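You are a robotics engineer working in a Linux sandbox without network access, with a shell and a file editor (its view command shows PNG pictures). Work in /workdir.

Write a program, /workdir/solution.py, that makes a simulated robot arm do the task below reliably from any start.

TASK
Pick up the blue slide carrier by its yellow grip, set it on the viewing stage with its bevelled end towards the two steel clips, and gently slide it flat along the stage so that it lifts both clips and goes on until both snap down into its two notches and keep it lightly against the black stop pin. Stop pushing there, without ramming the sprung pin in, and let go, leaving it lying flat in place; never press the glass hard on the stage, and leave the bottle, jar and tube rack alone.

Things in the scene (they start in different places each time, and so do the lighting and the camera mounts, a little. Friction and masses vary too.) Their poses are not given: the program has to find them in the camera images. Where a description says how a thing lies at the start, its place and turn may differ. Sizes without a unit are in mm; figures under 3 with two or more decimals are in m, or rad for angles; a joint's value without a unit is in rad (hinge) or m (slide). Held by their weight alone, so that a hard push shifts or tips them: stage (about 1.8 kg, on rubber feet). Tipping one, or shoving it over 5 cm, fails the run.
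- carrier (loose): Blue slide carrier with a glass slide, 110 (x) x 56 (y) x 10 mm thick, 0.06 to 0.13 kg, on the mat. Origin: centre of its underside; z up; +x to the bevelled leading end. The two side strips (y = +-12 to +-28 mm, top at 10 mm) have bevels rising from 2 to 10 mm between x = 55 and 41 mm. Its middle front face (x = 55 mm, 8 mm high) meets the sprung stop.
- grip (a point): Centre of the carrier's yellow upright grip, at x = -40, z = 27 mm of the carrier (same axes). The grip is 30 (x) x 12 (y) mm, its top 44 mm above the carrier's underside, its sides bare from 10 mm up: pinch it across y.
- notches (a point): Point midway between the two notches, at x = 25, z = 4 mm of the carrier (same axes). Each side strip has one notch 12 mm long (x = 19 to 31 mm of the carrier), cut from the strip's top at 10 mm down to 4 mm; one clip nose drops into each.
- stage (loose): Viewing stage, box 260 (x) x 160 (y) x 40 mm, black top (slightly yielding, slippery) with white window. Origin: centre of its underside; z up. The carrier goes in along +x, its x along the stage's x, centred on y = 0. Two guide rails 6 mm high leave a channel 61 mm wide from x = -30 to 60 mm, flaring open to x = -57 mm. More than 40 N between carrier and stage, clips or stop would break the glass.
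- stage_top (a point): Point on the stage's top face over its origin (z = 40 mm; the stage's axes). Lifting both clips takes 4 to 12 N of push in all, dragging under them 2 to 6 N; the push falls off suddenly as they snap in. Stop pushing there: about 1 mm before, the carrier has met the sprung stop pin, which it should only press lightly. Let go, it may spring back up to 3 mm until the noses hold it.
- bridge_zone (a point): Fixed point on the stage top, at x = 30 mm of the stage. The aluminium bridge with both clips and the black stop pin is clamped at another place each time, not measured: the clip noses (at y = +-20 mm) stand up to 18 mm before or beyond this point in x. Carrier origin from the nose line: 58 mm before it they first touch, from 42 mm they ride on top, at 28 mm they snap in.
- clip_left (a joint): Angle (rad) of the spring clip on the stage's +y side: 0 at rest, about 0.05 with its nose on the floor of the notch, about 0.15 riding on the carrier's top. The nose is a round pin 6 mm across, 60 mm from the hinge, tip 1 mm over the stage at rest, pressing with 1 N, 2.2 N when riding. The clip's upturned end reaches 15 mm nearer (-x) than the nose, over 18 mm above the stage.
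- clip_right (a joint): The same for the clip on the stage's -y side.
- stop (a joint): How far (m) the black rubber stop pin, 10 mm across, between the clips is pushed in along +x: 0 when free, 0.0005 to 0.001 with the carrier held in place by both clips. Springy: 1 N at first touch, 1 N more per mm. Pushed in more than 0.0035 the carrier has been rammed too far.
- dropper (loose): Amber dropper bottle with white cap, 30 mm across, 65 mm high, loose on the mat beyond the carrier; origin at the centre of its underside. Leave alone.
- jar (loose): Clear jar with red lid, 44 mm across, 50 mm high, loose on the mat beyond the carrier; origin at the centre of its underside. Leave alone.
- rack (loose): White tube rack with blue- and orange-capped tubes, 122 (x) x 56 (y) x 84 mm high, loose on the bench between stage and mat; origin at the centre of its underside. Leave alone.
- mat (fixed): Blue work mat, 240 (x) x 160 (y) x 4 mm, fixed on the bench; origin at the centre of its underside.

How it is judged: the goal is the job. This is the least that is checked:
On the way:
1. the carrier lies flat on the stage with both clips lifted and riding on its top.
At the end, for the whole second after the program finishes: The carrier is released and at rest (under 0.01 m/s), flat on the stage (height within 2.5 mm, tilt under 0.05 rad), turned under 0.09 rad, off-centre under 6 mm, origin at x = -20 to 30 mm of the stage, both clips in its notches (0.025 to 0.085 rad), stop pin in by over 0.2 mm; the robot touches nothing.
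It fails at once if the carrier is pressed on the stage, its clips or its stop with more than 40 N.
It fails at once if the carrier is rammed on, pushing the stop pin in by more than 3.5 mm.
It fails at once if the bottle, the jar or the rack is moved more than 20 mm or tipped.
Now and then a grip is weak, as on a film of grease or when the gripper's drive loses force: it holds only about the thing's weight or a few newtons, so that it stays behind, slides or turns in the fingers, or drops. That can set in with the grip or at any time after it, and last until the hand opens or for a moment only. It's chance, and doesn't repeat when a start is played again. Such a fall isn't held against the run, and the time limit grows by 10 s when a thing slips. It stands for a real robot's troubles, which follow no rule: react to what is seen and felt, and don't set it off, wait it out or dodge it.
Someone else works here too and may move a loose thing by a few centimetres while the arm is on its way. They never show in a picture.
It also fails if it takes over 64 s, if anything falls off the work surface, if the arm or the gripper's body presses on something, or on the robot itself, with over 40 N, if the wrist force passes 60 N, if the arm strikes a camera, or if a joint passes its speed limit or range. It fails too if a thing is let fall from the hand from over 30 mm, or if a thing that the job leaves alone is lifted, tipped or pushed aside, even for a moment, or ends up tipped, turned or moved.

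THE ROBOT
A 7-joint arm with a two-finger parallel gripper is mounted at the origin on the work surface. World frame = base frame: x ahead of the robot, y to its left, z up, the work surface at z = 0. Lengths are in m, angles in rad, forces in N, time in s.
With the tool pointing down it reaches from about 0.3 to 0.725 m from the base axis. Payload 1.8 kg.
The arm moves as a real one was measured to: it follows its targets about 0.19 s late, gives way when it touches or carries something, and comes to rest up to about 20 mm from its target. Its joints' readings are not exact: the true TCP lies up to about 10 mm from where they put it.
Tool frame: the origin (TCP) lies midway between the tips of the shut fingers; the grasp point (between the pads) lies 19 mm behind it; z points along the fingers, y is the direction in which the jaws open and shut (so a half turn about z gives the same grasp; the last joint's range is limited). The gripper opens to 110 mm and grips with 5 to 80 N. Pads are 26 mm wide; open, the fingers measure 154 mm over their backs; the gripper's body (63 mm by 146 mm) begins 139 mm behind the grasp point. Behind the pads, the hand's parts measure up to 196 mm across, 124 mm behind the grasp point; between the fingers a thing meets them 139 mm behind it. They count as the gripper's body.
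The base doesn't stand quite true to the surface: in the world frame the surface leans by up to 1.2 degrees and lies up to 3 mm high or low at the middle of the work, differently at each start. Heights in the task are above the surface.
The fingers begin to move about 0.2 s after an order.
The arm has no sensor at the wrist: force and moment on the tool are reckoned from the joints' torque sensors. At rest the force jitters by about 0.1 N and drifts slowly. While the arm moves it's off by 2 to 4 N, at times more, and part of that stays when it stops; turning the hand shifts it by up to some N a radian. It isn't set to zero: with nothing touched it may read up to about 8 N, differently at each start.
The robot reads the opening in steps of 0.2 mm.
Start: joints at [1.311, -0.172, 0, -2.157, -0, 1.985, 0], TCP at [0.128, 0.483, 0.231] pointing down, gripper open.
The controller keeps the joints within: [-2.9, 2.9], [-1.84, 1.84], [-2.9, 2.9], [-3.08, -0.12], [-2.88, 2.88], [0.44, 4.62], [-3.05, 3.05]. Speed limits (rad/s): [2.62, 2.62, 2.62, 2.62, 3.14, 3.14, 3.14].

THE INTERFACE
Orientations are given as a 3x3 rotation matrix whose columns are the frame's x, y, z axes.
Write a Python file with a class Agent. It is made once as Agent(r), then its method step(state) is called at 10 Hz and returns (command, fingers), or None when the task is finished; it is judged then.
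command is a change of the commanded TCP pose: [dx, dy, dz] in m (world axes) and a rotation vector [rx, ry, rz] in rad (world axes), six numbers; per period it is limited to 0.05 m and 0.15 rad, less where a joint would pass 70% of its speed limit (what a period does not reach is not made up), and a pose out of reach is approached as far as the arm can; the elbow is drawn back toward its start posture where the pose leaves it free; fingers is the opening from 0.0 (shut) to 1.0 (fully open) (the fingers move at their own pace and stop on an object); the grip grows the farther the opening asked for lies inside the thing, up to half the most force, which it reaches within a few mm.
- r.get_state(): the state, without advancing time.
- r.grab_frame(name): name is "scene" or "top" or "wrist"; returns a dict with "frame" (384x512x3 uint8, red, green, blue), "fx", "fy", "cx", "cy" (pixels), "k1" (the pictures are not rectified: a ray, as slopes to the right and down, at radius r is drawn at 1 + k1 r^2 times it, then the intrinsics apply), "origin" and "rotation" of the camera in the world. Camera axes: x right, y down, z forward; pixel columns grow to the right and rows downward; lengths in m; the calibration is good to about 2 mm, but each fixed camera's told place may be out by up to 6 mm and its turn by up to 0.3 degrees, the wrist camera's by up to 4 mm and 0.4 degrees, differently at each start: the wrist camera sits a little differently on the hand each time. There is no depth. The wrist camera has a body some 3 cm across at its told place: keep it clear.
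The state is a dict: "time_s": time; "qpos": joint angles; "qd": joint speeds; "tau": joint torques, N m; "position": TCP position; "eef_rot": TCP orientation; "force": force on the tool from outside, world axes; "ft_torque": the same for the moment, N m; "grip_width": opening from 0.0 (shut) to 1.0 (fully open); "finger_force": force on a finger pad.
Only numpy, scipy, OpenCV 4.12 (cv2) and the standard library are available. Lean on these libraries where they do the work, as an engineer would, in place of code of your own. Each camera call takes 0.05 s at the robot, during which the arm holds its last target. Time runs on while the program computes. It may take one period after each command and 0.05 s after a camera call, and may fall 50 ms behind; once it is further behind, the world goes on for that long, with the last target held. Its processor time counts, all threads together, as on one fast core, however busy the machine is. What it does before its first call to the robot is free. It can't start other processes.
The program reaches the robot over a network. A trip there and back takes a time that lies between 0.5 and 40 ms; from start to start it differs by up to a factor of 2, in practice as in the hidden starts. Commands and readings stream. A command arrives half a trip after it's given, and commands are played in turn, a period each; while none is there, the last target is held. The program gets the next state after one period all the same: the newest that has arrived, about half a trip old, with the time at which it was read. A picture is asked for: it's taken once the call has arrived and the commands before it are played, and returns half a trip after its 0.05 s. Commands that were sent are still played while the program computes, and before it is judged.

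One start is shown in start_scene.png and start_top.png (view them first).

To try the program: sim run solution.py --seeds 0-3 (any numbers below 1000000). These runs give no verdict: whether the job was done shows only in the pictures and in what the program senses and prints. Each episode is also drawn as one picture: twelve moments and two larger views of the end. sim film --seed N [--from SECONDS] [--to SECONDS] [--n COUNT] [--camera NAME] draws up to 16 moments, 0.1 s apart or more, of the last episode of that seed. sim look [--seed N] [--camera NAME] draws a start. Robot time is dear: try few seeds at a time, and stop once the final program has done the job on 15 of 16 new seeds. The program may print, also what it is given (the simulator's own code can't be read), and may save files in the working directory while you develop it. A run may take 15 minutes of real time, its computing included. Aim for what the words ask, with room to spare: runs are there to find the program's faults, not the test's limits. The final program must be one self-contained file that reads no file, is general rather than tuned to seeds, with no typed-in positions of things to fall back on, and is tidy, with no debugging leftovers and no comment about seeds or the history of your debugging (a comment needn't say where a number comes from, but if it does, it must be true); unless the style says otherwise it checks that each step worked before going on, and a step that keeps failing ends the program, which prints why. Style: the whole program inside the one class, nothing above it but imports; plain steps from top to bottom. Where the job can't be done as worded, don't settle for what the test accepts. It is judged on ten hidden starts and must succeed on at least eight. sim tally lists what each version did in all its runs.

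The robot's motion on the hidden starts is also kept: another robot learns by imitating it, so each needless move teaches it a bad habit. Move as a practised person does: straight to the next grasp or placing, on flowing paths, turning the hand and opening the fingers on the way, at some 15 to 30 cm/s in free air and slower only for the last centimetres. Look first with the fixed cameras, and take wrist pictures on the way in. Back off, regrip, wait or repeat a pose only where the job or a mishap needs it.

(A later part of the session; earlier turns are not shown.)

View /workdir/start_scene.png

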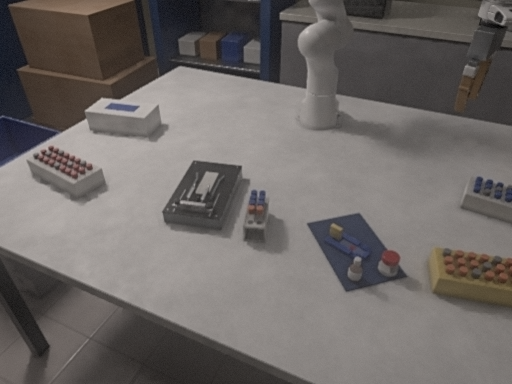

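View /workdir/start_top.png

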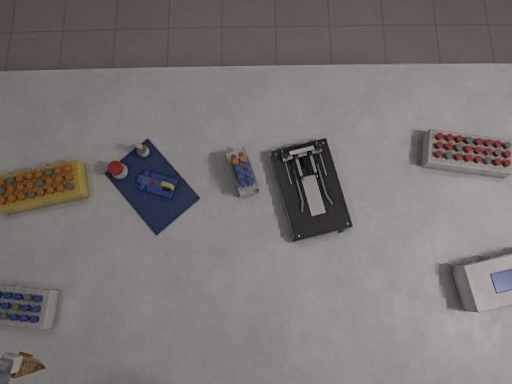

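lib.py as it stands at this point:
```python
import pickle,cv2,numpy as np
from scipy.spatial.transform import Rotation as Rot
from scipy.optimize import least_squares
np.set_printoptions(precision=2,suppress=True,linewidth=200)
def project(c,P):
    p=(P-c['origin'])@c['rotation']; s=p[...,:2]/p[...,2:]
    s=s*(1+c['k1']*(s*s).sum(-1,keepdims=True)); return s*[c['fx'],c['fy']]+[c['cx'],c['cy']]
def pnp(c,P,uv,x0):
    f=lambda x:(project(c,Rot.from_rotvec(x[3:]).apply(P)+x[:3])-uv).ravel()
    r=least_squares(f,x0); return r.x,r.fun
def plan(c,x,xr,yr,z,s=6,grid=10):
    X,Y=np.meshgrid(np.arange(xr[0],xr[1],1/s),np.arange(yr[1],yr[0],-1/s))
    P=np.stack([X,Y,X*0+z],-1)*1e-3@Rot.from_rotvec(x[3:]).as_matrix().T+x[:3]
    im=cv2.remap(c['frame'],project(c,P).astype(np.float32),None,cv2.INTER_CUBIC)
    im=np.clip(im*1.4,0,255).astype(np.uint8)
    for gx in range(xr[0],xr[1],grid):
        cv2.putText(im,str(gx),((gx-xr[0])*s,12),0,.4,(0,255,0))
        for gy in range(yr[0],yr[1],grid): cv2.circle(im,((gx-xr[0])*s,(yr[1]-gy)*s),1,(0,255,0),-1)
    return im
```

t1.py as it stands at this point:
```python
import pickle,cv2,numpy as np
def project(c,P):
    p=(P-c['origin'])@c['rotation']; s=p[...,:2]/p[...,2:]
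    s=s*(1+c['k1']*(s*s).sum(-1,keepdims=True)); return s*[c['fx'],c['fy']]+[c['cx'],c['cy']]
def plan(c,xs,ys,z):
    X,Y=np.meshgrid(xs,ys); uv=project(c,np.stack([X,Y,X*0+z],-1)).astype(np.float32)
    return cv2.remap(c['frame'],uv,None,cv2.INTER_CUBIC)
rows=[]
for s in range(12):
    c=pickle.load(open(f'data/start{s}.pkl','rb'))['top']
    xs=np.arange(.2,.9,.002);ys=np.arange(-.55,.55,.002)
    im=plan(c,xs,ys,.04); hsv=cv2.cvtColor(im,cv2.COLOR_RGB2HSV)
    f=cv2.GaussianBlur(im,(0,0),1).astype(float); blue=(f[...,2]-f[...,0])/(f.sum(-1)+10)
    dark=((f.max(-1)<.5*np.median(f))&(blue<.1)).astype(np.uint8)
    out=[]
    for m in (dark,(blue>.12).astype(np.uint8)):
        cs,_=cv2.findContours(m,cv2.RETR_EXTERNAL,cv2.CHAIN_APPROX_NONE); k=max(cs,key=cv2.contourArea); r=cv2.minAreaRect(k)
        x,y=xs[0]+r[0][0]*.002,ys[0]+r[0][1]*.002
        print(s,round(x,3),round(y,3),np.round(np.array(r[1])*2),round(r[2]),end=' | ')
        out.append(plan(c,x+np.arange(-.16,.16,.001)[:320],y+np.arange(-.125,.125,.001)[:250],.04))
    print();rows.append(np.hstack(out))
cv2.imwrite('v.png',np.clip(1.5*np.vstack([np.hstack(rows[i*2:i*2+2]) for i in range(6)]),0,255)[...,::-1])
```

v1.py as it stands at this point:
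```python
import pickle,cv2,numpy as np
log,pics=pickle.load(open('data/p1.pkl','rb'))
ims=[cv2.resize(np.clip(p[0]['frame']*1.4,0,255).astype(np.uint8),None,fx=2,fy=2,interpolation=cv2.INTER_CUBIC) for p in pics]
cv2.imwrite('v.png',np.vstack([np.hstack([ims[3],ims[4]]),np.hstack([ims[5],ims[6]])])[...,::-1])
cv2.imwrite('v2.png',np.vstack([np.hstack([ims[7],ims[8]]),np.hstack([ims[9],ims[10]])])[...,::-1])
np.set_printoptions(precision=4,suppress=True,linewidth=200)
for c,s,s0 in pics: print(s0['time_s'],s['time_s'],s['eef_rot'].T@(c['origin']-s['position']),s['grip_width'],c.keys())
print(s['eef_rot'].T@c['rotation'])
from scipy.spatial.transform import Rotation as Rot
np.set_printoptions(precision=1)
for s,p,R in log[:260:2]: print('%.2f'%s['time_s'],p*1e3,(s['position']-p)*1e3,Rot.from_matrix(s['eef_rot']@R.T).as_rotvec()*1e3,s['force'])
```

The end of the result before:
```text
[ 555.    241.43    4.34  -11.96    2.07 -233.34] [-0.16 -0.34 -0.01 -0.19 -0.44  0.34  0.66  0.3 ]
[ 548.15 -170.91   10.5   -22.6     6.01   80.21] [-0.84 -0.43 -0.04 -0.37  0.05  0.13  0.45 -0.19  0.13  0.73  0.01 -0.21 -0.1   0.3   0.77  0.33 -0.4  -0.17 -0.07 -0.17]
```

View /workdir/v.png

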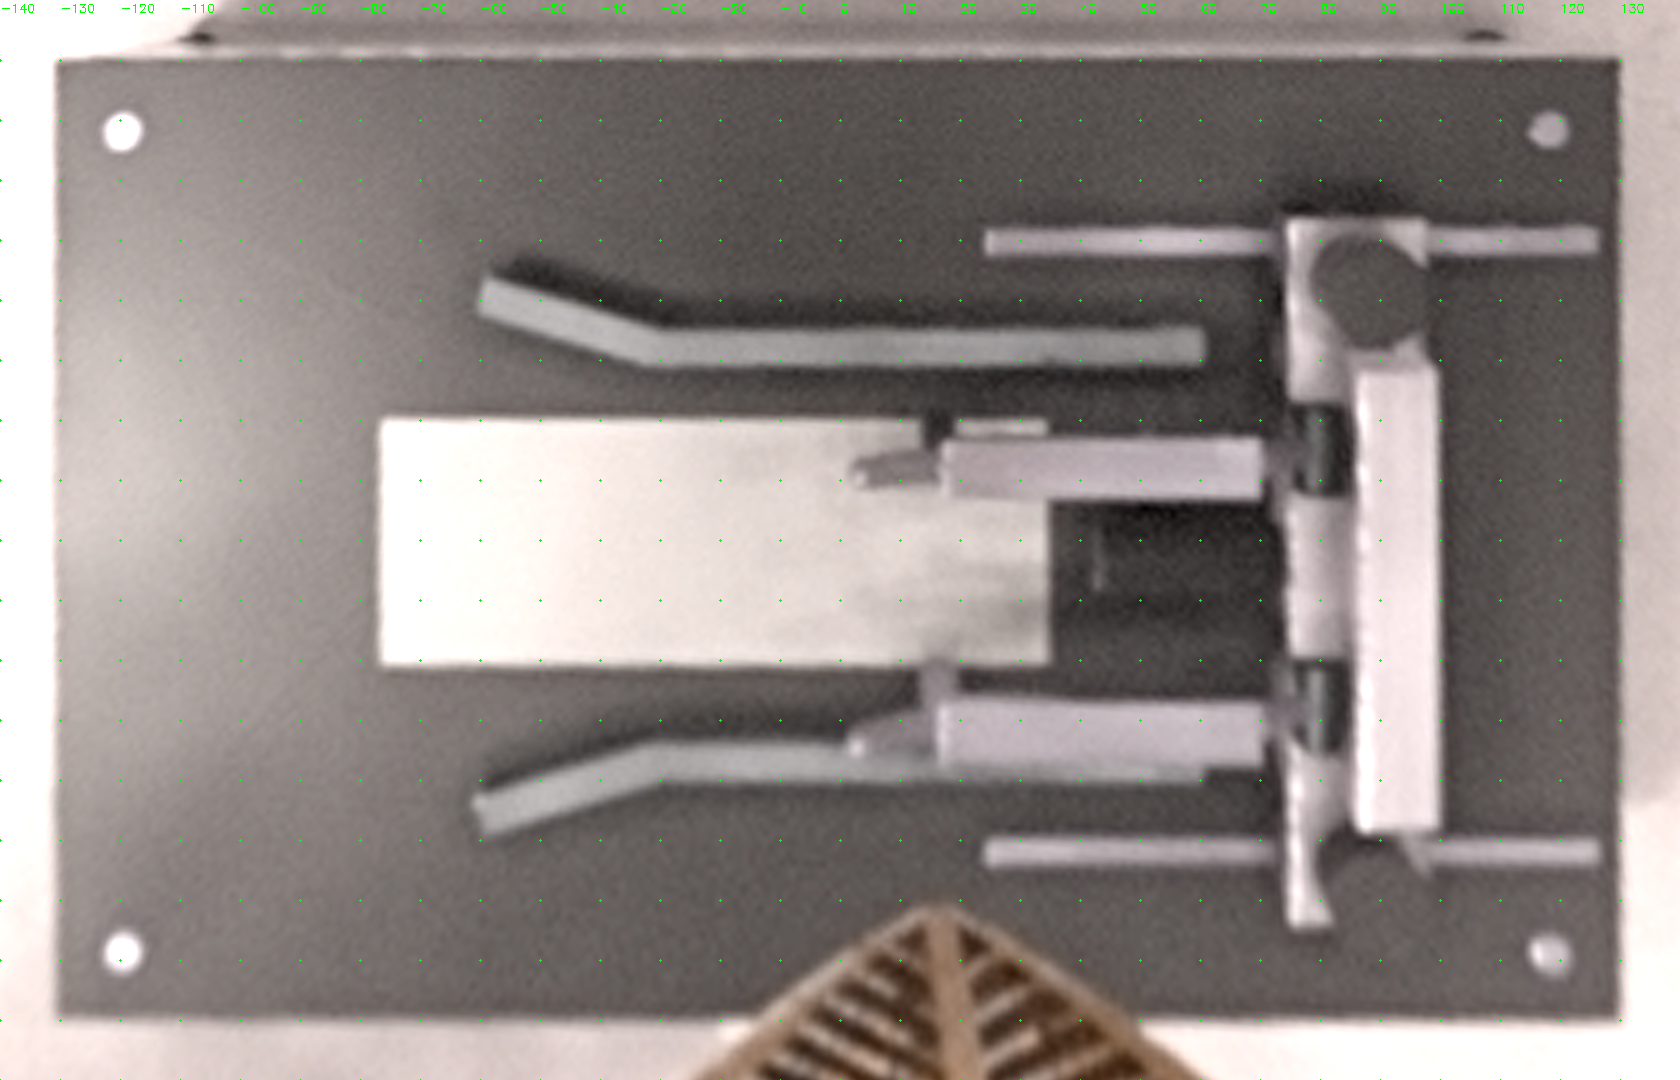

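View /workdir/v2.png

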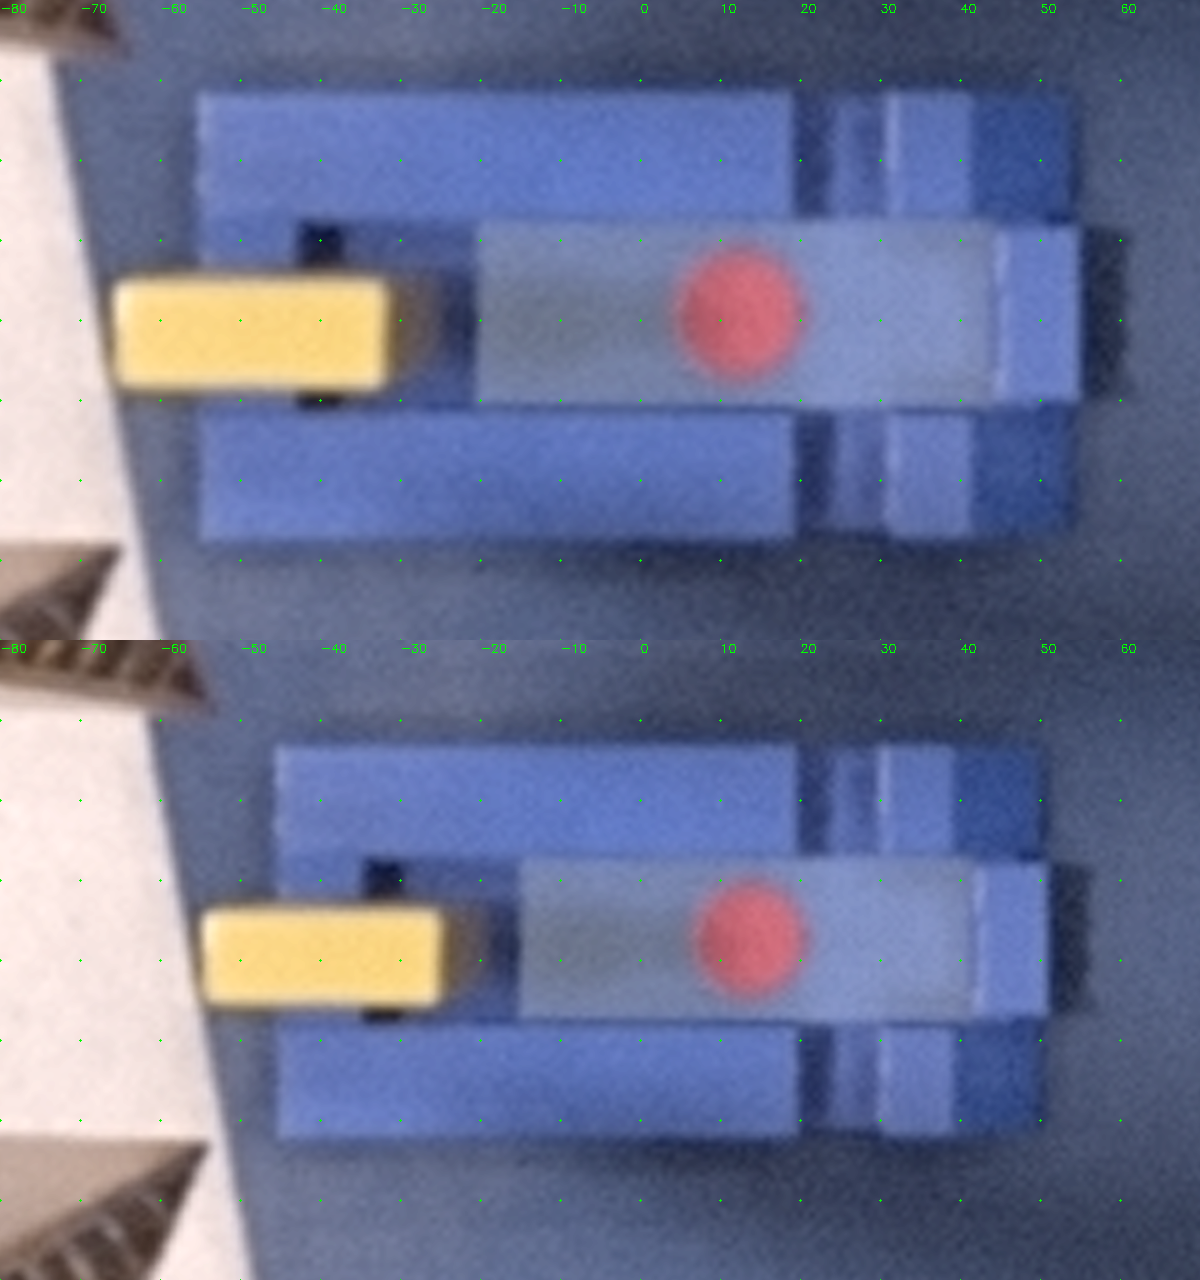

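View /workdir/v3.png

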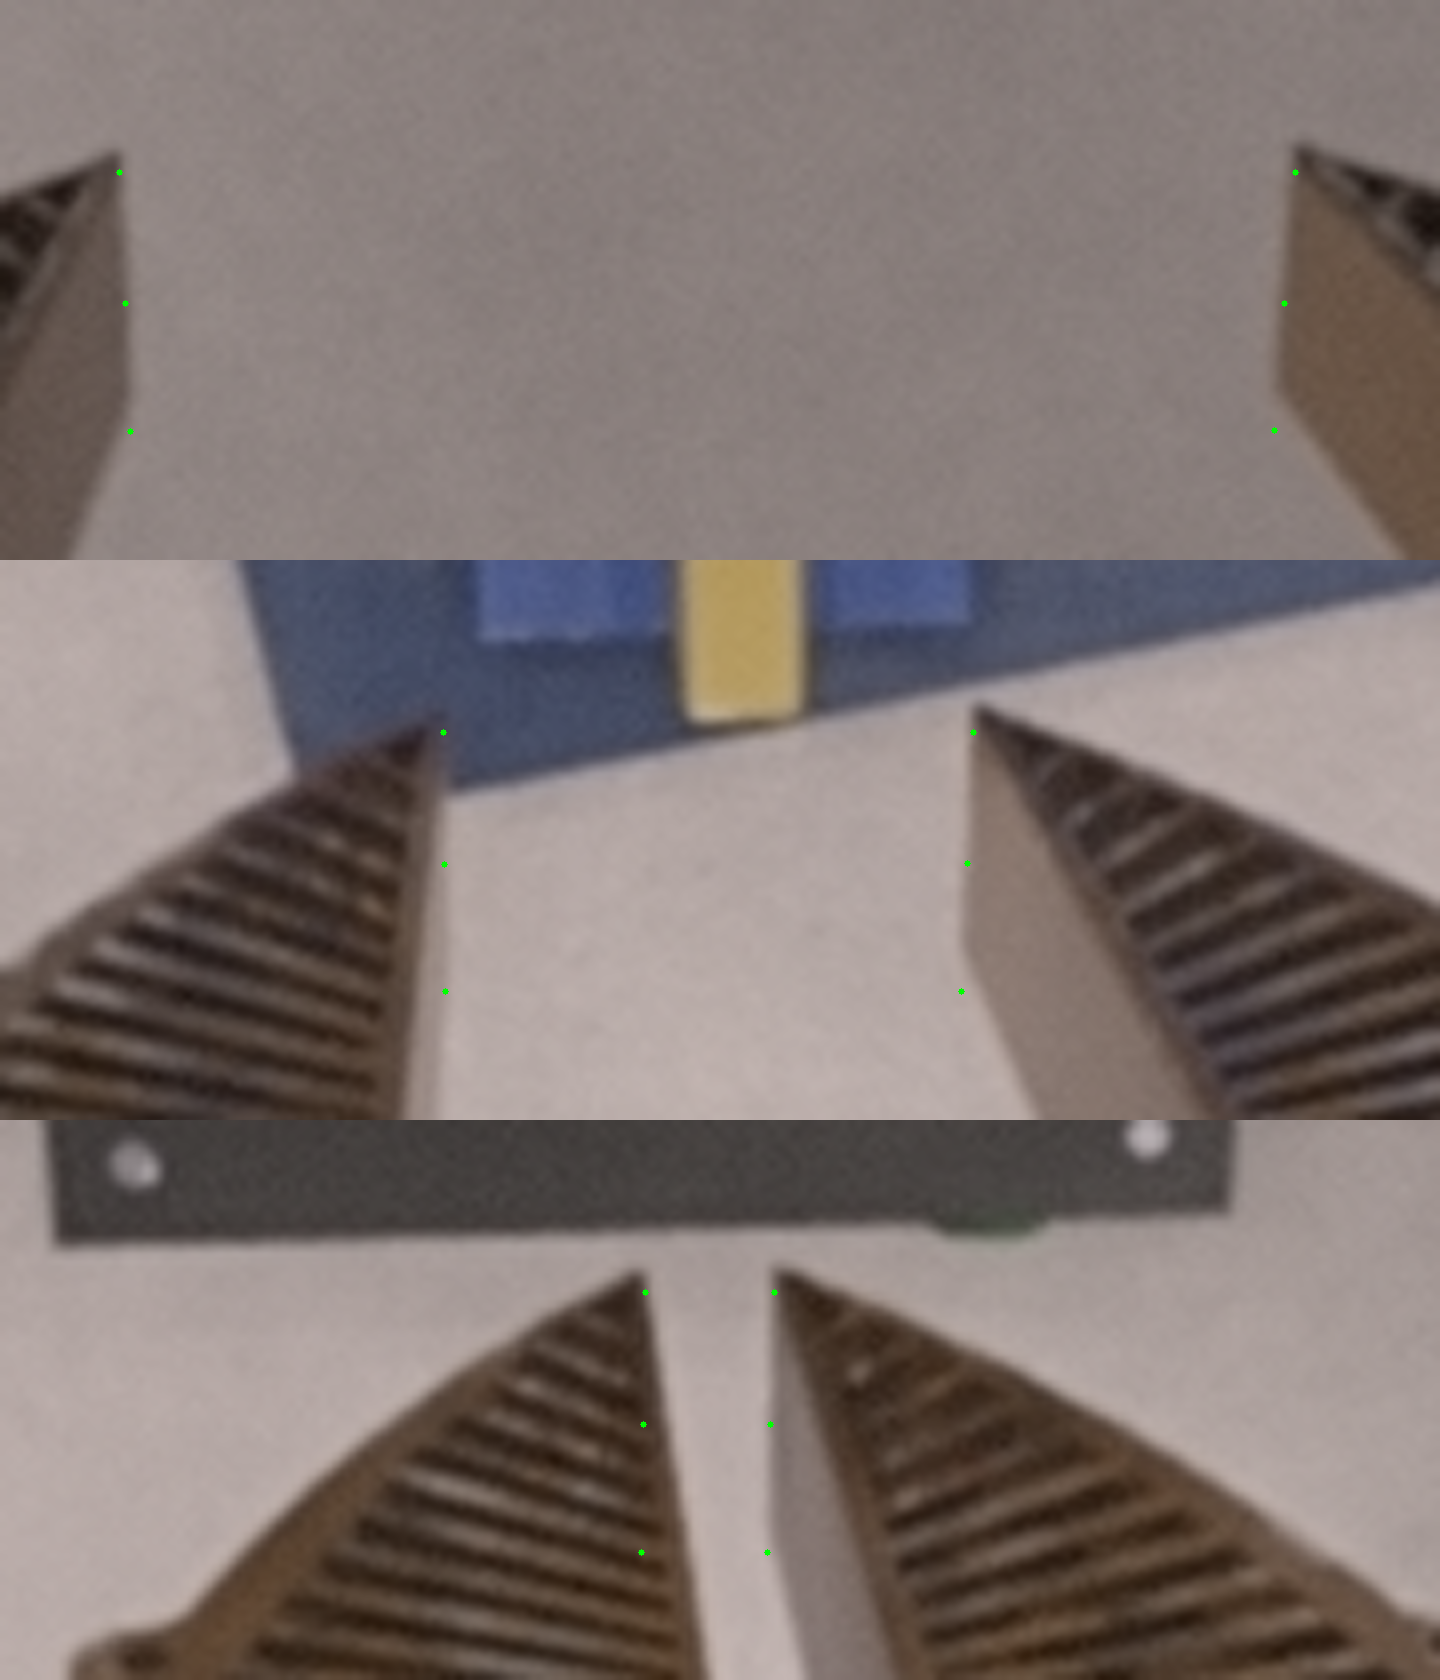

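```bash
cd /workdir; cat > vision.txt <<'E'
    # ------------------------------------------------------------------ geometry

    @staticmethod
    def pose(position=(0, 0, 0), rotvec=(0, 0, 0), rotation=None):
        """A 4x4 transform from a position and a rotation vector or matrix."""
        T = np.eye(4)
        T[:3, :3] = cv2.Rodrigues(np.array(rotvec, float))[0] if rotation is None else rotation
        T[:3, 3] = position
        return T

    @staticmethod
    def apply(T, points):
        return np.asarray(points) @ T[:3, :3].T + T[:3, 3]

    @staticmethod
    def rotvec(T):
        return Rotation.from_matrix(T[:3, :3]).as_rotvec()

    @staticmethod
    def heading(T):
        return np.arctan2(T[1, 0], T[0, 0])

    @staticmethod
    def box(xs, ys, zs):
        """Corners, in m, of a box given in mm."""
        return np.array(list(product(xs, ys, zs))) / 1000

    # -------------------------------------------------------------------- vision

    def edge_model(self, lines, discs=()):
        """Edge samples, mirrored in y: rows of point, normal and colour weights."""
        rows = []
        for start, end, normal, colour in lines:
            start, end = np.array(start, float), np.array(end, float)
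            count = int(np.clip(norm(end - start) / 2, 2, 12))
            rows += [np.r_[p / 1000, normal, colour] for p in np.linspace(start, end, count)]
        for centre, radius, colour in discs:
            for angle in np.arange(0.2, 2 * np.pi, 0.63):
                out = np.array([np.cos(angle), np.sin(angle), 0])
                rows.append(np.r_[(centre + radius * out) / 1000, out, colour])
        return np.vstack([rows, np.array(rows) * [1, -1, 1, 1, -1, 1, 1, 1, 1]])

    def picture(self, name):
        """A frame with its camera pose and a mask of what the hand does not hide."""
        shot = dict(self.robot.grab_frame(name))
        shot["pose"] = self.pose(shot["origin"], rotation=shot["rotation"])
        shot["image"] = cv2.GaussianBlur(shot["frame"].astype(np.float32), (0, 0), 0.7)
        shot["clear"] = np.ones(shot["frame"].shape[:2], np.uint8)
        if name == "wrist":
            shot["hand"] = shot["pose"] @ inv(self.told_mount)
            shot["pose"] = shot["hand"] @ self.mount
            gap = 55 * self.state["grip_width"]
            finger = np.vstack([self.box((-14, 14), (gap - 2, gap + 5), [1]),
                                self.box((-14, 14), (gap - 2, gap + 34), [-50]),
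                                self.box((-25, 20), (gap - 2, gap + 60), [-125])])
            body = self.box((-10, 27), (-80, 80), [-158])
            shot = self.hide(shot, shot["hand"], [finger, finger * [1, -1, 1], body])
        return shot

    def hide(self, shot, T, solids):
        """The picture with convex solids, placed at T, masked out."""
        clear = shot["clear"].copy()
        for corners in solids:
            pixels = self.project(shot, self.apply(T, corners))
            cv2.fillConvexPoly(clear, cv2.convexHull(np.int32(pixels.round())), 0)
        return dict(shot, clear=clear)

    @staticmethod
    def project(shot, points):
        local = (points - shot["pose"][:3, 3]) @ shot["pose"][:3, :3]
        slope = local[..., :2] / np.maximum(local[..., 2:], 0.01)
        slope = slope * (1 + shot["k1"] * np.minimum((slope ** 2).sum(-1, keepdims=True), 2))
        return slope * (shot["fx"], shot["fy"]) + (shot["cx"], shot["cy"])

    @staticmethod
    def unproject(shot, pixel, height):
        K = np.array([[shot["fx"], 0, shot["cx"]], [0, shot["fy"], shot["cy"]], [0, 0, 1]])
        slope = cv2.undistortPoints(np.array([[pixel]], float), K, np.array([shot["k1"], 0, 0, 0]))
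        ray, origin = shot["pose"][:3, :3] @ np.r_[slope.ravel(), 1], shot["pose"][:3, 3]
        return origin + ray * (height - origin[2]) / ray[2]

    @staticmethod
    def sample(shot, pixels):
        """Colours at a 2-D array of pixels, and which of them are in clear view."""
        pixels = pixels.astype(np.float32)
        return (cv2.remap(shot["image"], pixels, None, cv2.INTER_LINEAR),
                cv2.remap(shot["clear"], pixels, None, cv2.INTER_NEAREST) > 0)

    def edge_profiles(self, shot, model, T, reach):
        """Per sample: pixel, image normal, fall of its colour along that normal, visibility."""
        points, out = self.apply(T, model[:, :3]), model[:, 3:6] @ T[:3, :3].T
        pixels = self.project(shot, points)
        along = self.project(shot, points + 0.001 * np.cross(T[:3, 2], out)) - pixels
        normals = along[:, ::-1] * (1, -1) / norm(along, axis=1, keepdims=True)
        outward = self.project(shot, points + 0.001 * out) - pixels
        normals *= np.sign((normals * outward).sum(1, keepdims=True))
        steps = np.arange(-reach - 1, reach + 1.1, 0.5)
        colours, clear = self.sample(shot, pixels[:, None] + steps[:, None] * normals[:, None])
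        value = (colours * model[:, None, 6:]).sum(2)
        return pixels, normals, value[:, :-4] - value[:, 4:], clear.all(1)

    def fit(self, shot, model, guess, spread, reaches):
        """Fit an edge model near a guess that is good to `spread` (m and rad, own axes).

        Returns the pose and the share of the visible edges that agree with it.
        """
        def moved(x):
            return guess @ self.pose(x[:3] * spread[:3], x[3:] * spread[3:])

        def misses(x):
            return ((self.project(shot, self.apply(moved(x), points)) - found) * normals).sum(1)

        def residuals(x):
            miss = misses(x) / 0.4
            return np.r_[np.sign(miss) * np.sqrt(np.log1p((miss / soft) ** 2)) * soft, x]

        x = np.zeros(6)
        for reach in reaches:
            pixels, normals, fall, visible = self.edge_profiles(shot, model, moved(x), reach)
            peak = fall.argmax(1)
            rows = np.flatnonzero(visible & (fall.max(1) > 4) & (peak > 0) & (peak < 4 * reach))
            if len(rows) < 8:
                return guess, 0.0
            a, b, c = (fall[rows, peak[rows] + i] for i in (-1, 0, 1))
            shift = 0.5 * (peak[rows] + 0.5 * (a - c) / (a - 2 * b + c - 1e-6)) - reach
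            points, normals, soft = model[rows, :3], normals[rows], reach / 2
            found = pixels[rows] + shift[:, None] * normals
            x = leastsq(residuals, x + 1e-3, epsfcn=1e-6, xtol=1e-3, ftol=1e-3, maxfev=70,
                        full_output=True)[0]
        return moved(x), (np.abs(misses(x)) < 0.8).sum() / visible.sum()

    def find_carrier(self, shot, floor):
        """Search a picture for the carrier lying at height `floor`; None if it is not there."""
        red, green, blue = cv2.split(shot["image"])
        yellow = (green > 1.25 * blue + 8) & (green > 0.72 * red) & (red > 0.85 * green)
        _, _, stats, centres = cv2.connectedComponentsWithStats(yellow * shot["clear"])
        marks = np.vstack([self.box((-45, -25, -5, 12, 36), (-20, 20), [10]),
                           self.box((9, 15), (-3, 3), [8])]) - (self.GRIP_X, 0, 0.044)
        turns = [self.pose(rotvec=(0, 0, yaw)) for yaw in np.radians(np.arange(0, 360, 3))]
        rings = np.array([self.apply(turn, marks) for turn in turns])
        best, guess = 0.05, None
        for area, centre in zip(stats[1:, cv2.CC_STAT_AREA], centres[1:]):
            top = self.unproject(shot, centre, floor + 0.044)
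            if not 120e-6 < area * (norm(top - shot["pose"][:3, 3]) / shot["fx"]) ** 2 < 1500e-6:
                continue
            colours, clear = self.sample(shot, self.project(shot, top + rings))
            blueness = clear * (colours[..., 2] - colours[..., 0]) / (colours.sum(2) + 10)
            redness = clear * (colours[..., 0] - colours[..., 1]) / (colours.sum(2) + 10)
            strips, spot = blueness[:, :10].mean(1), redness[:, 10:].mean(1)
            score = np.sqrt(strips.clip(0) * spot.clip(0)) * (strips > 0.12)
            if score.max() > best:
                best = score.max()
                guess = self.pose(top) @ turns[score.argmax()] @ self.pose((-self.GRIP_X, 0, -0.044))
        if guess is None:
            return None
        spread = (0.01, 0.01, 0.008 if "hand" in shot else 0.0005, 0.003, 0.003, 0.1)
        carrier, agree = self.fit(shot, self.carrier_edges, guess, spread, (5, 3, 2))
        return carrier if agree > 0.45 else None

    def find_stage(self, shot, centre, radius, yaws):
        """Match the stage's light and dark pattern in a plan view, then fit its edges."""
        cell = 0.005
        span = np.arange(-radius - 0.175, radius + 0.176, cell)
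        x, y = np.meshgrid(centre[0] + span, centre[1] + span)
        plane = np.dstack([x, y, np.full_like(x, centre[2] + self.STAGE_TOP)])
        colours, clear = self.sample(shot, self.project(shot, plane))
        if clear.sum() < 500:
            return None
        light = colours.max(2) + 2 * np.ptp(colours, axis=2)
        light = np.clip(4 * (light / np.percentile(light[clear], 70) - 0.62), -1, 1) * clear
        x, y = np.meshgrid(np.arange(-175, 176, 5), np.abs(np.arange(-175, 176, 5)))
        pattern = np.float32((abs(x) < 150) & (y < 100))
        pattern[(abs(x) <= 130) & (y <= 80)] = -1
        pattern[(x > 30) & (x < 125) & (y < 55)] = 0
        pattern[(x > -76) & (x < 34) & (y <= 20)] = 2
        matches = []
        for yaw in yaws:
            turn = cv2.getRotationMatrix2D((35, 35), -np.degrees(yaw), 1)
            turned = cv2.warpAffine(pattern, turn, pattern.shape)
            _, score, _, at = cv2.minMaxLoc(cv2.matchTemplate(np.float32(light), turned, cv2.TM_CCORR))
            matches.append((score, yaw, at))
        _, yaw, at = max(matches)
        guess = self.pose(centre + np.r_[np.array(at) * cell - radius, 0], (0, 0, yaw))
        if "hand" in shot:
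            spread, reaches = (0.01, 0.01, 0.01, 0.01, 0.01, 0.1), (9, 5, 3, 2)
        else:
            spread, reaches = (0.01, 0.01, 0.0005, 0.002, 0.002, 0.1), (4, 2, 2)
        stage, agree = self.fit(shot, self.stage_edges, guess, spread, reaches)
        return stage if agree > 0.5 else None
E
cat > consts.txt <<'E'
    GRIP_X = -0.040          # the grip's centre along the carrier
    STAGE_TOP = 0.040

    # Edges, in mm, on the +y half of each thing: start, end, the direction in which
    # the colour falls, and that colour. Discs: centre, radius, colour.
    LIGHT, DARK = (0.3, 0.5, 0.2), (-0.3, -0.5, -0.2)
    BLUE, RED, YELLOW = (-1, 0, 1), (1, -0.5, -0.5), (0.6, 0.5, -0.3)
    CARRIER_LINES = [((-52, 28, 10), (-18, 28, 10), (0, 1, 0), BLUE),
                     ((-15, 28, 10), (16, 28, 10), (0, 1, 0), BLUE),
                     ((33, 28, 10), (39, 28, 10), (0, 1, 0), BLUE),
                     ((-55, 14, 10), (-55, 26, 10), (-1, 0, 0), BLUE),
                     ((19, 14, 10), (19, 26, 10), (1, 0, 0), LIGHT),
                     ((41, 14, 10), (41, 26, 10), (1, 0, 0), LIGHT),
                     ((55, 1, 8), (55, 10, 8), (1, 0, 0), BLUE),
                     ((-52, 6, 44), (-28, 6, 44), (0, 1, 0), YELLOW),
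                     ((-55, 1, 44), (-55, 4, 44), (-1, 0, 0), YELLOW),
                     ((-25, 1, 44), (-25, 4, 44), (1, 0, 0), YELLOW)]
    CARRIER_DISCS = [((12, 0, 8), 8, RED)]
    STAGE_LINES = [((-125, 80, 40), (-5, 80, 40), (0, 1, 0), DARK),
                   ((5, 80, 40), (125, 80, 40), (0, 1, 0), DARK),
                   ((-130, 4, 40), (-130, 76, 40), (-1, 0, 0), DARK),
                   ((130, 58, 40), (130, 76, 40), (1, 0, 0), DARK),
                   ((-73, 20, 40), (-8, 20, 40), (0, 1, 0), LIGHT),
                   ((-76, 2, 40), (-76, 18, 40), (-1, 0, 0), LIGHT),
                   ((34, 1, 40), (34, 9, 40), (1, 0, 0), LIGHT),
                   ((-27, 36.5, 46), (57, 36.5, 46), (0, 1, 0), LIGHT),
                   ((-27, 30.5, 46), (57, 30.5, 46), (0, -1, 0), LIGHT),
                   ((60, 32.5, 46), (60, 34.5, 46), (1, 0, 0), LIGHT),
                   ((27, 53, 40), (65, 53, 40), (0, 1, 0), LIGHT),
                   ((27, 49, 40), (65, 49, 40), (0, -1, 0), LIGHT),
                   ((24, 50.5, 40), (24, 51.5, 40), (-1, 0, 0), LIGHT)]
    STAGE_DISCS = [((-119, 68, 41), 3, LIGHT), ((119, 68, 41), 3, LIGHT)]
E
cat > head.txt <<'E'
from itertools import product

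import cv2
import numpy as np
from numpy.linalg import inv, norm
from scipy.optimize import leastsq
from scipy.spatial.transform import Rotation


class Agent:
E
cat head.txt consts.txt vision.txt > vis.py
cat >> lib.py <<'E'
class Fake:
    def grab_frame(s,n): return s.c
def mk(A):
    a=A.__new__(A); a.robot=Fake()
    d=pickle.load(open('data/start0.pkl','rb')); s=d['state'];c=d['wrist']
    a.told_mount=a.mount=np.linalg.inv(a.pose(s['position'],rotation=s['eef_rot']))@a.pose(c['origin'],rotation=c['rotation'])
    a.carrier_edges=a.edge_model(a.CARRIER_LINES,a.CARRIER_DISCS);a.stage_edges=a.edge_model(a.STAGE_LINES,a.STAGE_DISCS)
    return a
def shot(a,c,s,n): a.robot.c=c;a.state=s;return a.picture(n)
def v6(T): return None if T is None else np.r_[T[:3,3],Rot.from_matrix(T[:3,:3]).as_euler('xyz')]*1e3
def resid(a,sh,lines,discs,T):
    out=[]
    for m in [a.edge_model([l]) for l in lines]+[a.edge_model([],[d]) for d in discs]:
        px,n,f,v=a.edge_profiles(sh,m,T,3); k=f.argmax(1); ok=v&(k>0)&(k<12)&(f.max(1)>4); r=np.flatnonzero(ok)
        if len(r)<2: out.append(np.nan);continue
        A,B,C=(f[r,k[r]+i] for i in(-1,0,1)); s=.5*(k[r]+.5*(A-C)/(A-2*B+C-1e-6))-3
        out.append(np.median(s)*np.linalg.norm(a.apply(T,m[:,:3]).mean(0)-sh['pose'][:3,3])/sh['fx']*1e3)
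    return np.array(out)
def plan2(a,sh,T,xr,yr,z,s=6):
    c=dict(sh,origin=sh['pose'][:3,3],rotation=sh['pose'][:3,:3]); return plan(c,np.r_[T[:3,3],a.rotvec(T)],xr,yr,z,s)
E
cat > m2.py <<'E'
from lib import *
from vis import Agent
import time
a=mk(Agent)
for s in range(12):
    d=pickle.load(open(f'data/start{s}.pkl','rb')); sh=shot(a,d['top'],d['state'],'top')
    t=time.process_time();C=a.find_carrier(sh,.004);t1=time.process_time();S=a.find_stage(sh,np.array([.5,0,0]),.45,np.radians(np.arange(0,360,8)))
    print(s,v6(C),v6(S),round(t1-t,3),round(time.process_time()-t1,3))
    if s==4:S4=S
log,pics=pickle.load(open('data/p1.pkl','rb'))
for i in(2,3,4):
    sh=shot(a,pics[i][0],pics[i][1],'wrist');C=a.find_carrier(sh,.004);print(i,v6(C),resid(a,sh,a.CARRIER_LINES,a.CARRIER_DISCS,C))
m=[sh['frame']//(2-sh['clear'][...,None])]
ims=[]
for i in(5,6,7,8,10):
    sh=shot(a,pics[i][0],pics[i][1],'wrist');t=time.process_time();S=a.find_stage(sh,S4[:3,3],.07,a.heading(S4)+np.arange(-.4,.41,.08));print(i,v6(S),resid(a,sh,a.STAGE_LINES,a.STAGE_DISCS,S),round(time.process_time()-t,3))
    if i in(8,10): ims.append(np.hstack([plan2(a,sh,S,(-10,100),(-60,60),z,6) for z in(50,62)]));print(v6(np.linalg.inv(S)@sh['pose']))
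cv2.imwrite('v.png',np.vstack(ims)[...,::-1])
sh=shot(a,pics[0][0],pics[0][1],'wrist');m.append(sh['frame']//(2-sh['clear'][...,None]))
H=sh['hand']@a.pose((.0035,0,0));
cv2.imwrite('v2.png',np.hstack(m+[cv2.resize(plan2(a,sh,H,(-20,20),(45,85),0,10),(384,384)),cv2.resize(plan2(a,sh,H,(-20,20),(-85,-45),0,10),(384,384))])[...,::-1])
print([l[0]['qpos'] for l in log[50:300:60]])
E
python3 m2.py
```

View /workdir/v.png

View /workdir/v2.png

```text
0 [  616.99  -170.09     4.15     0.29     0.31 -3065.02] [ 563.64  203.92    0.45    1.27   -0.11 -294.17] 0.016 0.061
1 [ 494.94  155.81    4.07   -0.43   -0.87 1742.03] [ 451.49 -185.54   -0.61    0.53    0.97  270.71] 0.016 0.059
2 [ 594.15 -285.37    4.11    0.27    0.16 2470.67] [ 497.09  280.79    0.43    1.66    0.23 -244.97] 0.023 0.066
3 None [ 517.77 -302.71   -0.32    0.13    0.9    44.95] 0.009 0.056
4 None [ 545.73  243.63   -0.61   -0.92    1.45 -256.68] 0.005 0.059
5 [653.91  95.86   4.06  -0.05  -1.15 585.04] [ 526.73 -273.75   -0.86    1.65    2.01 -134.24] 0.015 0.056
6 None [548.94 142.52   0.04   0.31   0.94 -72.49] 0.007 0.057
7 [ 553.38  160.52    4.17   -1.91   -1.08 1904.43] [ 489.1  -132.99   -0.35    0.35    1.4  -163.41] 0.014 0.055
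8 [ 570.42 -172.25    4.13   -0.82    0.46 1079.08] [593.9  154.99  -0.06   0.43   1.57 169.81] 0.014 0.054
9 [614.88 301.65   4.05   2.04  -0.08 211.38] [ 573.53 -146.94   -0.3    -0.67    1.84  164.52] 0.012 0.057
10 [ 574.9  -266.14    4.08    0.61    0.26  540.13] [ 535.36  120.75   -0.19    0.07    1.01 -214.71] 0.016 0.056
11 [ 441.88 -134.08    4.08   -0.14   -1.03 -908.07] [ 525.65  280.64   -0.77   -1.55    0.97 -278.81] 0.015 0.052
2 [ 548.02 -172.04   11.33   -7.8     1.1    75.15] [ 0.15  0.19  0.14 -0.07 -0.14  0.01 -0.01  0.14 -0.09  0.16 -0.39]
3 [ 547.69 -172.36   11.67   -7.53    1.3    75.51] [ 0.35  0.18  0.01  0.01 -0.05 -0.25 -0.01  0.15 -0.3   0.17 -0.4 ]
4 [ 548.39 -169.99   11.46   -8.25    0.94   78.32] [ 0.29  0.06  0.17 -0.01 -0.14  0.01 -0.04 -0.03 -0.82  0.13 -0.25]
5 [ 557.21  243.77    5.85   -6.41    3.64 -229.8 ] [ 0.01  0.34  0.03   nan  0.53  0.13  1.45  0.18 -0.04 -0.19 -0.38  0.58 -1.08 -0.31   nan] 0.033
6 [ 556.42  246.93    6.65   -4.96   -5.19 -226.92] [-0.07  0.03  0.18   nan  0.47 -0.05   nan  0.03 -0.05   nan -0.18  0.87 -1.45 -0.13   nan] 0.03
7 [ 556.05  246.11    5.87   -4.7    -2.22 -225.83] [ 0.01  0.1  -0.13   nan  0.49  0.19  1.31  0.15 -0.18 -0.29 -0.27  0.58 -0.9  -0.11   nan] 0.025
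8 [ 556.28  245.6     5.85   -1.7     4.78 -226.19] [-0.11  0.21   nan   nan  0.46  0.67  0.42  0.12 -0.07 -1.24 -0.18  0.44  0.1    nan   nan] 0.024
[    0.35     6.48   289.41  2899.8      8.38 -1630.18]
10 [ 554.62  241.79    5.32  -14.9    -1.08 -233.36] [-0.05  0.12  0.1  -0.05  0.45 -0.05  1.03  0.11 -0.11 -0.33 -0.46  0.72 -0.46 -0.25 -0.09] 0.03
[   4.32  104.4   306.5  2637.13   -3.06  -67.  ]
[array([-0.02, -0.05, -0.31, -2.24, -0.03,  2.19, -0.35]), array([ 0.32, -0.04,  0.23, -2.24,  0.02,  2.19,  0.8 ]), array([ 0.48,  0.12,  0.03, -2.24,  0.  ,  2.36,  0.79]), array([ 0.49,  0.13,  0.02, -2.23,  0.  ,  2.36,  0.78]), array([ 0.75,  1.21, -0.31, -0.51, -0.08,  1.26, -0.71])]
```

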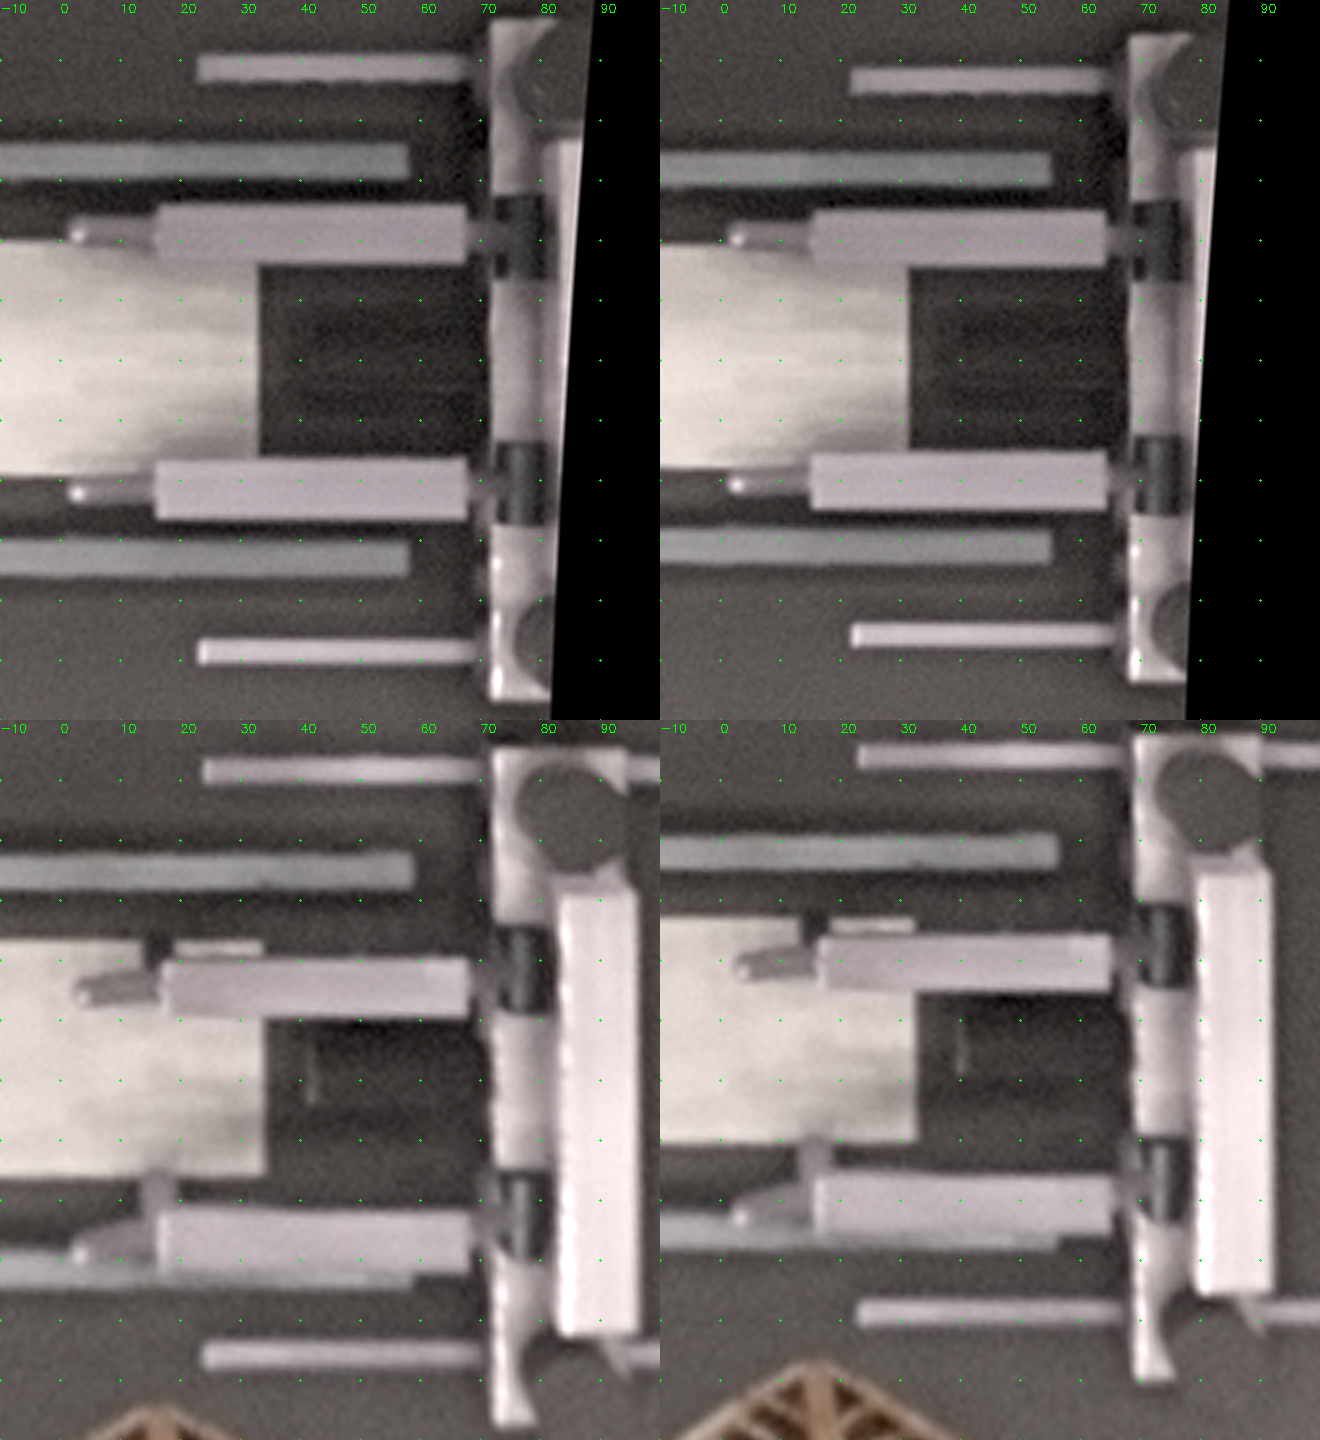

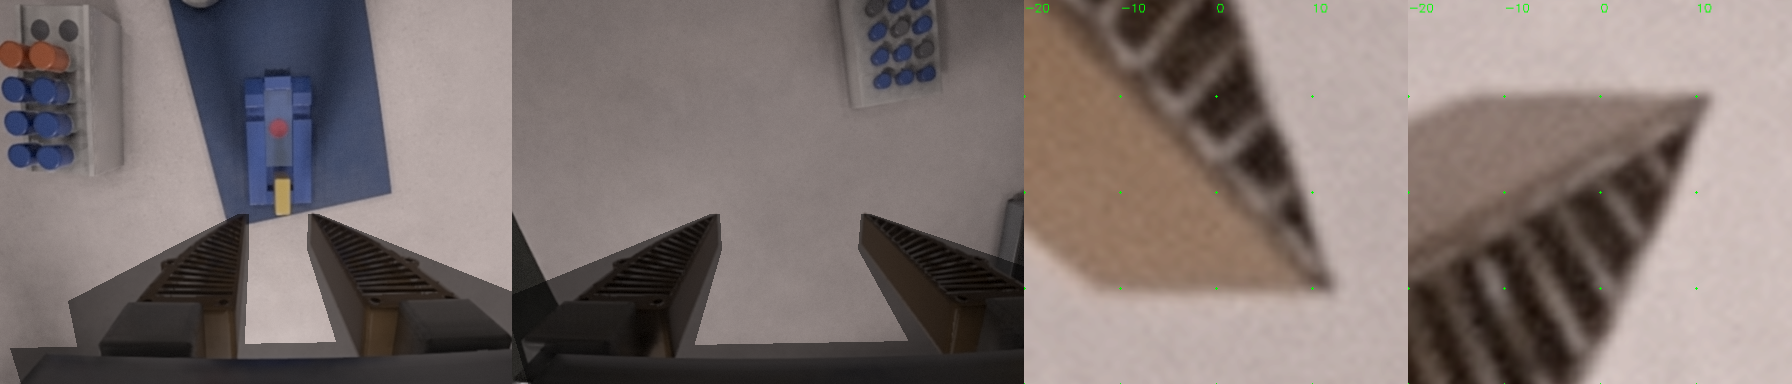

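```bash
cd /workdir; python3 - <<'E'
c=open('consts.txt').read()
c=c.replace('(-73, 20, 40), (-8, 20, 40)','(-73, 20.4, 40), (-8, 20.4, 40)').replace('(-76, 2, 40), (-76, 18, 40)','(-75.6, 2, 40), (-75.6, 18, 40)').replace('(34, 1, 40), (34, 9, 40)','(35.3, 1, 40), (35.3, 9, 40)')
c=c.replace(', 53, 40',', 52.7, 40').replace(', 49, 40',', 48.3, 40').replace('(24, 50.5, 40), (24, 51.5, 40)','(25, 50, 40), (25, 51, 40)').replace('(12, 0, 8), 8,','(12, 0, 8), 7.7,')
c=c.replace('(-119, 68, 41), 3,','(-118.5, 68, 41), 2.8,').replace('(119, 68, 41), 3,','(118.5, 68, 41), 2.8,')
c+='''    # The bridge and the resting clips, with x counted from the nose line.
    BRIDGE_LINES = [((54.5, 1, 53), (54.5, 11, 53), (-1, 0, 0), LIGHT),
                    ((54.5, 29, 53), (54.5, 45, 53), (-1, 0, 0), LIGHT),
                    ((72, 2, 76), (72, 30, 76), (1, 0, 0), LIGHT)]
    CLIP_LINES = [((48, 16, 61), (48, 24, 61), (1, 0, 0), LIGHT),
                  ((-0.3, 23, 61), (-0.3, 24.5, 61), (-1, 0, 0), LIGHT)]
    # The tips of the fully open fingers, in the tool frame.
    FINGER_LINES = [((-9, 55, 0), (9, 55, 0), (0, -1, 0), DARK),
                    ((12, 57.5, -2.5), (12, 69.3, -22), (0.93, 0.37, 0), DARK)]
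'''
open('consts.txt','w').write(c)
v=open('vision.txt').read()
v+='''
    def find_noses(self, shot, model, stage, near, radius):
        """The nose line's x on the stage, from the bridge's edges; None if they are not seen."""
        places = np.linspace(near - radius, near + radius, 41)
        rows = np.vstack([model + np.r_[x, np.zeros(8)] for x in places])
        _, _, fall, visible = self.edge_profiles(shot, rows, stage, 0)
        visible = visible.reshape(len(places), -1).all(0)
        if visible.sum() < 10:
            return None
        fall = fall.reshape(len(places), -1)[:, visible]
        score = np.arcsinh(fall / 15).mean(1)
        if score.max() < 0.3 or score.argmax() in (0, len(places) - 1):
            return None
        return places[score.argmax()]
'''
open('vision.txt','w').write(v)
E
cat head.txt consts.txt vision.txt | sed 's/^        return carrier if agree > 0.45 else None/        print("   best %.2f agree %.2f"%(best,agree));return carrier/; s/^            if score.max() > best:/            print("   area",area,round(strips.max(),2),round(spot.max(),3)) if strips.max()>.1 else 0\n&/' > vis.py
cat > m3.py <<'E'
from lib import *
from vis import Agent
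a=mk(Agent)
for s in range(12):
    d=pickle.load(open(f'data/start{s}.pkl','rb')); sh=shot(a,d['top'],d['state'],'top')
    C=a.find_carrier(sh,.004);S=a.find_stage(sh,np.array([.5,0,0]),.45,np.radians(np.arange(0,360,8)))
    n=a.find_noses(sh,a.edge_model(a.BRIDGE_LINES+a.CLIP_LINES),S,.03,.024)
    sh=shot(a,d['scene'],d['state'],'scene');C2=a.find_carrier(sh,.004);S2=a.find_stage(sh,np.array([.5,0,0]),.45,np.radians(np.arange(0,360,8)))
    sh=shot(a,d['wrist'],d['state'],'wrist');sh['clear'][:]=1
    H,ag=a.fit(sh,a.edge_model(a.FINGER_LINES),sh['hand'],(.003,.003,.003,.002,.002,.005),(8,4,2))
    print(s,v6(C),v6(C2),v6(S2),n,v6(np.linalg.inv(sh['hand'])@H),ag)
E
python3 m3.py
```

```text
   area 30 0.25 0.106
   best 0.16 agree 0.87
0 [  616.95  -170.08     4.16     0.34     0.3  -3065.55] None [ 540.09  200.11    0.69   -0.75    5.86 -291.27] 0.0348 [-0.64  0.86 -2.39  0.6   0.42 -8.25] 0.925
   area 23 0.25 0.102
   best 0.16 agree 0.77
   area 34 0.13 0.046
   best 0.08 agree 0.51
1 [ 494.92  155.83    4.08   -0.54   -0.85 1742.  ] [ 503.9   149.35    4.17    2.58   -0.75 1795.43] [ 462.26 -190.46   -0.15    2.09    4.5   276.21] 0.0468 [-0.02 -2.65 -2.29  0.14  0.55 -3.19] 0.9
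   area 18 0.28 0.099
   best 0.17 agree 0.85
   area 44 0.13 0.058
2 [ 594.17 -285.36    4.12    0.34    0.02 2470.4 ] None [ 488.71  282.66   -0.42    3.41    0.24 -244.48] 0.0408 [-1.35  1.03 -1.22 -0.32  0.49  3.19] 0.875
3 None None [ 525.85 -293.9    -0.47    3.1    -4.89   44.68] 0.0228 [ 1.61 -0.03 -3.2  -0.05  0.34 -0.73] 0.875
4 None None [ 535.82  242.71    0.53   -2.36    3.65 -249.84] 0.0168 [ 2.46  0.05  1.6   0.37  0.51 -6.13] 0.95
   area 18 0.27 0.103
   best 0.17 agree 0.90
5 [653.97  95.87   4.08  -0.09  -1.41 584.76] None [ 535.7  -276.63   -0.14    3.18    0.49 -116.04] 0.0132 [ 4.49  1.1   0.25 -0.03  0.41 -0.24] 0.875
   area 13 0.14 0.046
   best 0.07 agree 0.41
6 None [ 611.79 -249.15    4.07   -0.41    0.37 -237.95] [548.62 141.94   0.13   1.     2.96 -66.88] 0.0288 [ 1.21  1.17 -4.51 -0.01  0.48 -1.56] 0.95
   area 22 0.21 0.1
   best 0.14 agree 0.86
   area 48 0.12 0.098
7 [ 553.36  160.41    4.16   -1.91   -0.91 1905.84] None [ 485.99 -128.92   -0.28    3.71   -1.11 -162.38] 0.0132 [ 1.27 -0.8  -2.74  0.35  0.4  -5.17] 0.925
   area 27 0.21 0.108
   best 0.15 agree 0.87
8 [ 570.41 -172.24    4.14   -0.88    0.47 1080.13] None [600.8  158.13  -0.33   0.24  -0.92 171.95] 0.0216 [ 0.52 -0.95 -2.89 -0.34  0.55  4.24] 0.925
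   area 21 0.21 0.107
   best 0.15 agree 0.87
9 [614.9  301.67   4.05   1.97  -0.15 211.77] None [ 567.27 -143.3     0.05    0.92    4.15  170.4 ] 0.0456 [ 2.02  1.87 -2.66  0.02  0.46 -1.79] 0.9
   area 39 0.18 0.106
   best 0.14 agree 0.75
10 [ 574.94 -266.14    4.09    0.62    0.24  539.83] None [ 532.92  125.88   -0.05    1.43    3.36 -206.6 ] 0.0456 [-0.64 -2.66  0.23  0.21  0.44 -3.19] 0.875
   area 25 0.27 0.099
   best 0.16 agree 0.99
   area 21 0.11 0.026
11 [ 441.9  -134.04    4.08   -0.08   -1.02 -908.04] None [ 536.28  278.45   -0.41    0.88   -3.03 -280.83] 0.0288 [-1.53  1.76 -0.38 -0.04  0.62  0.58] 0.975
```

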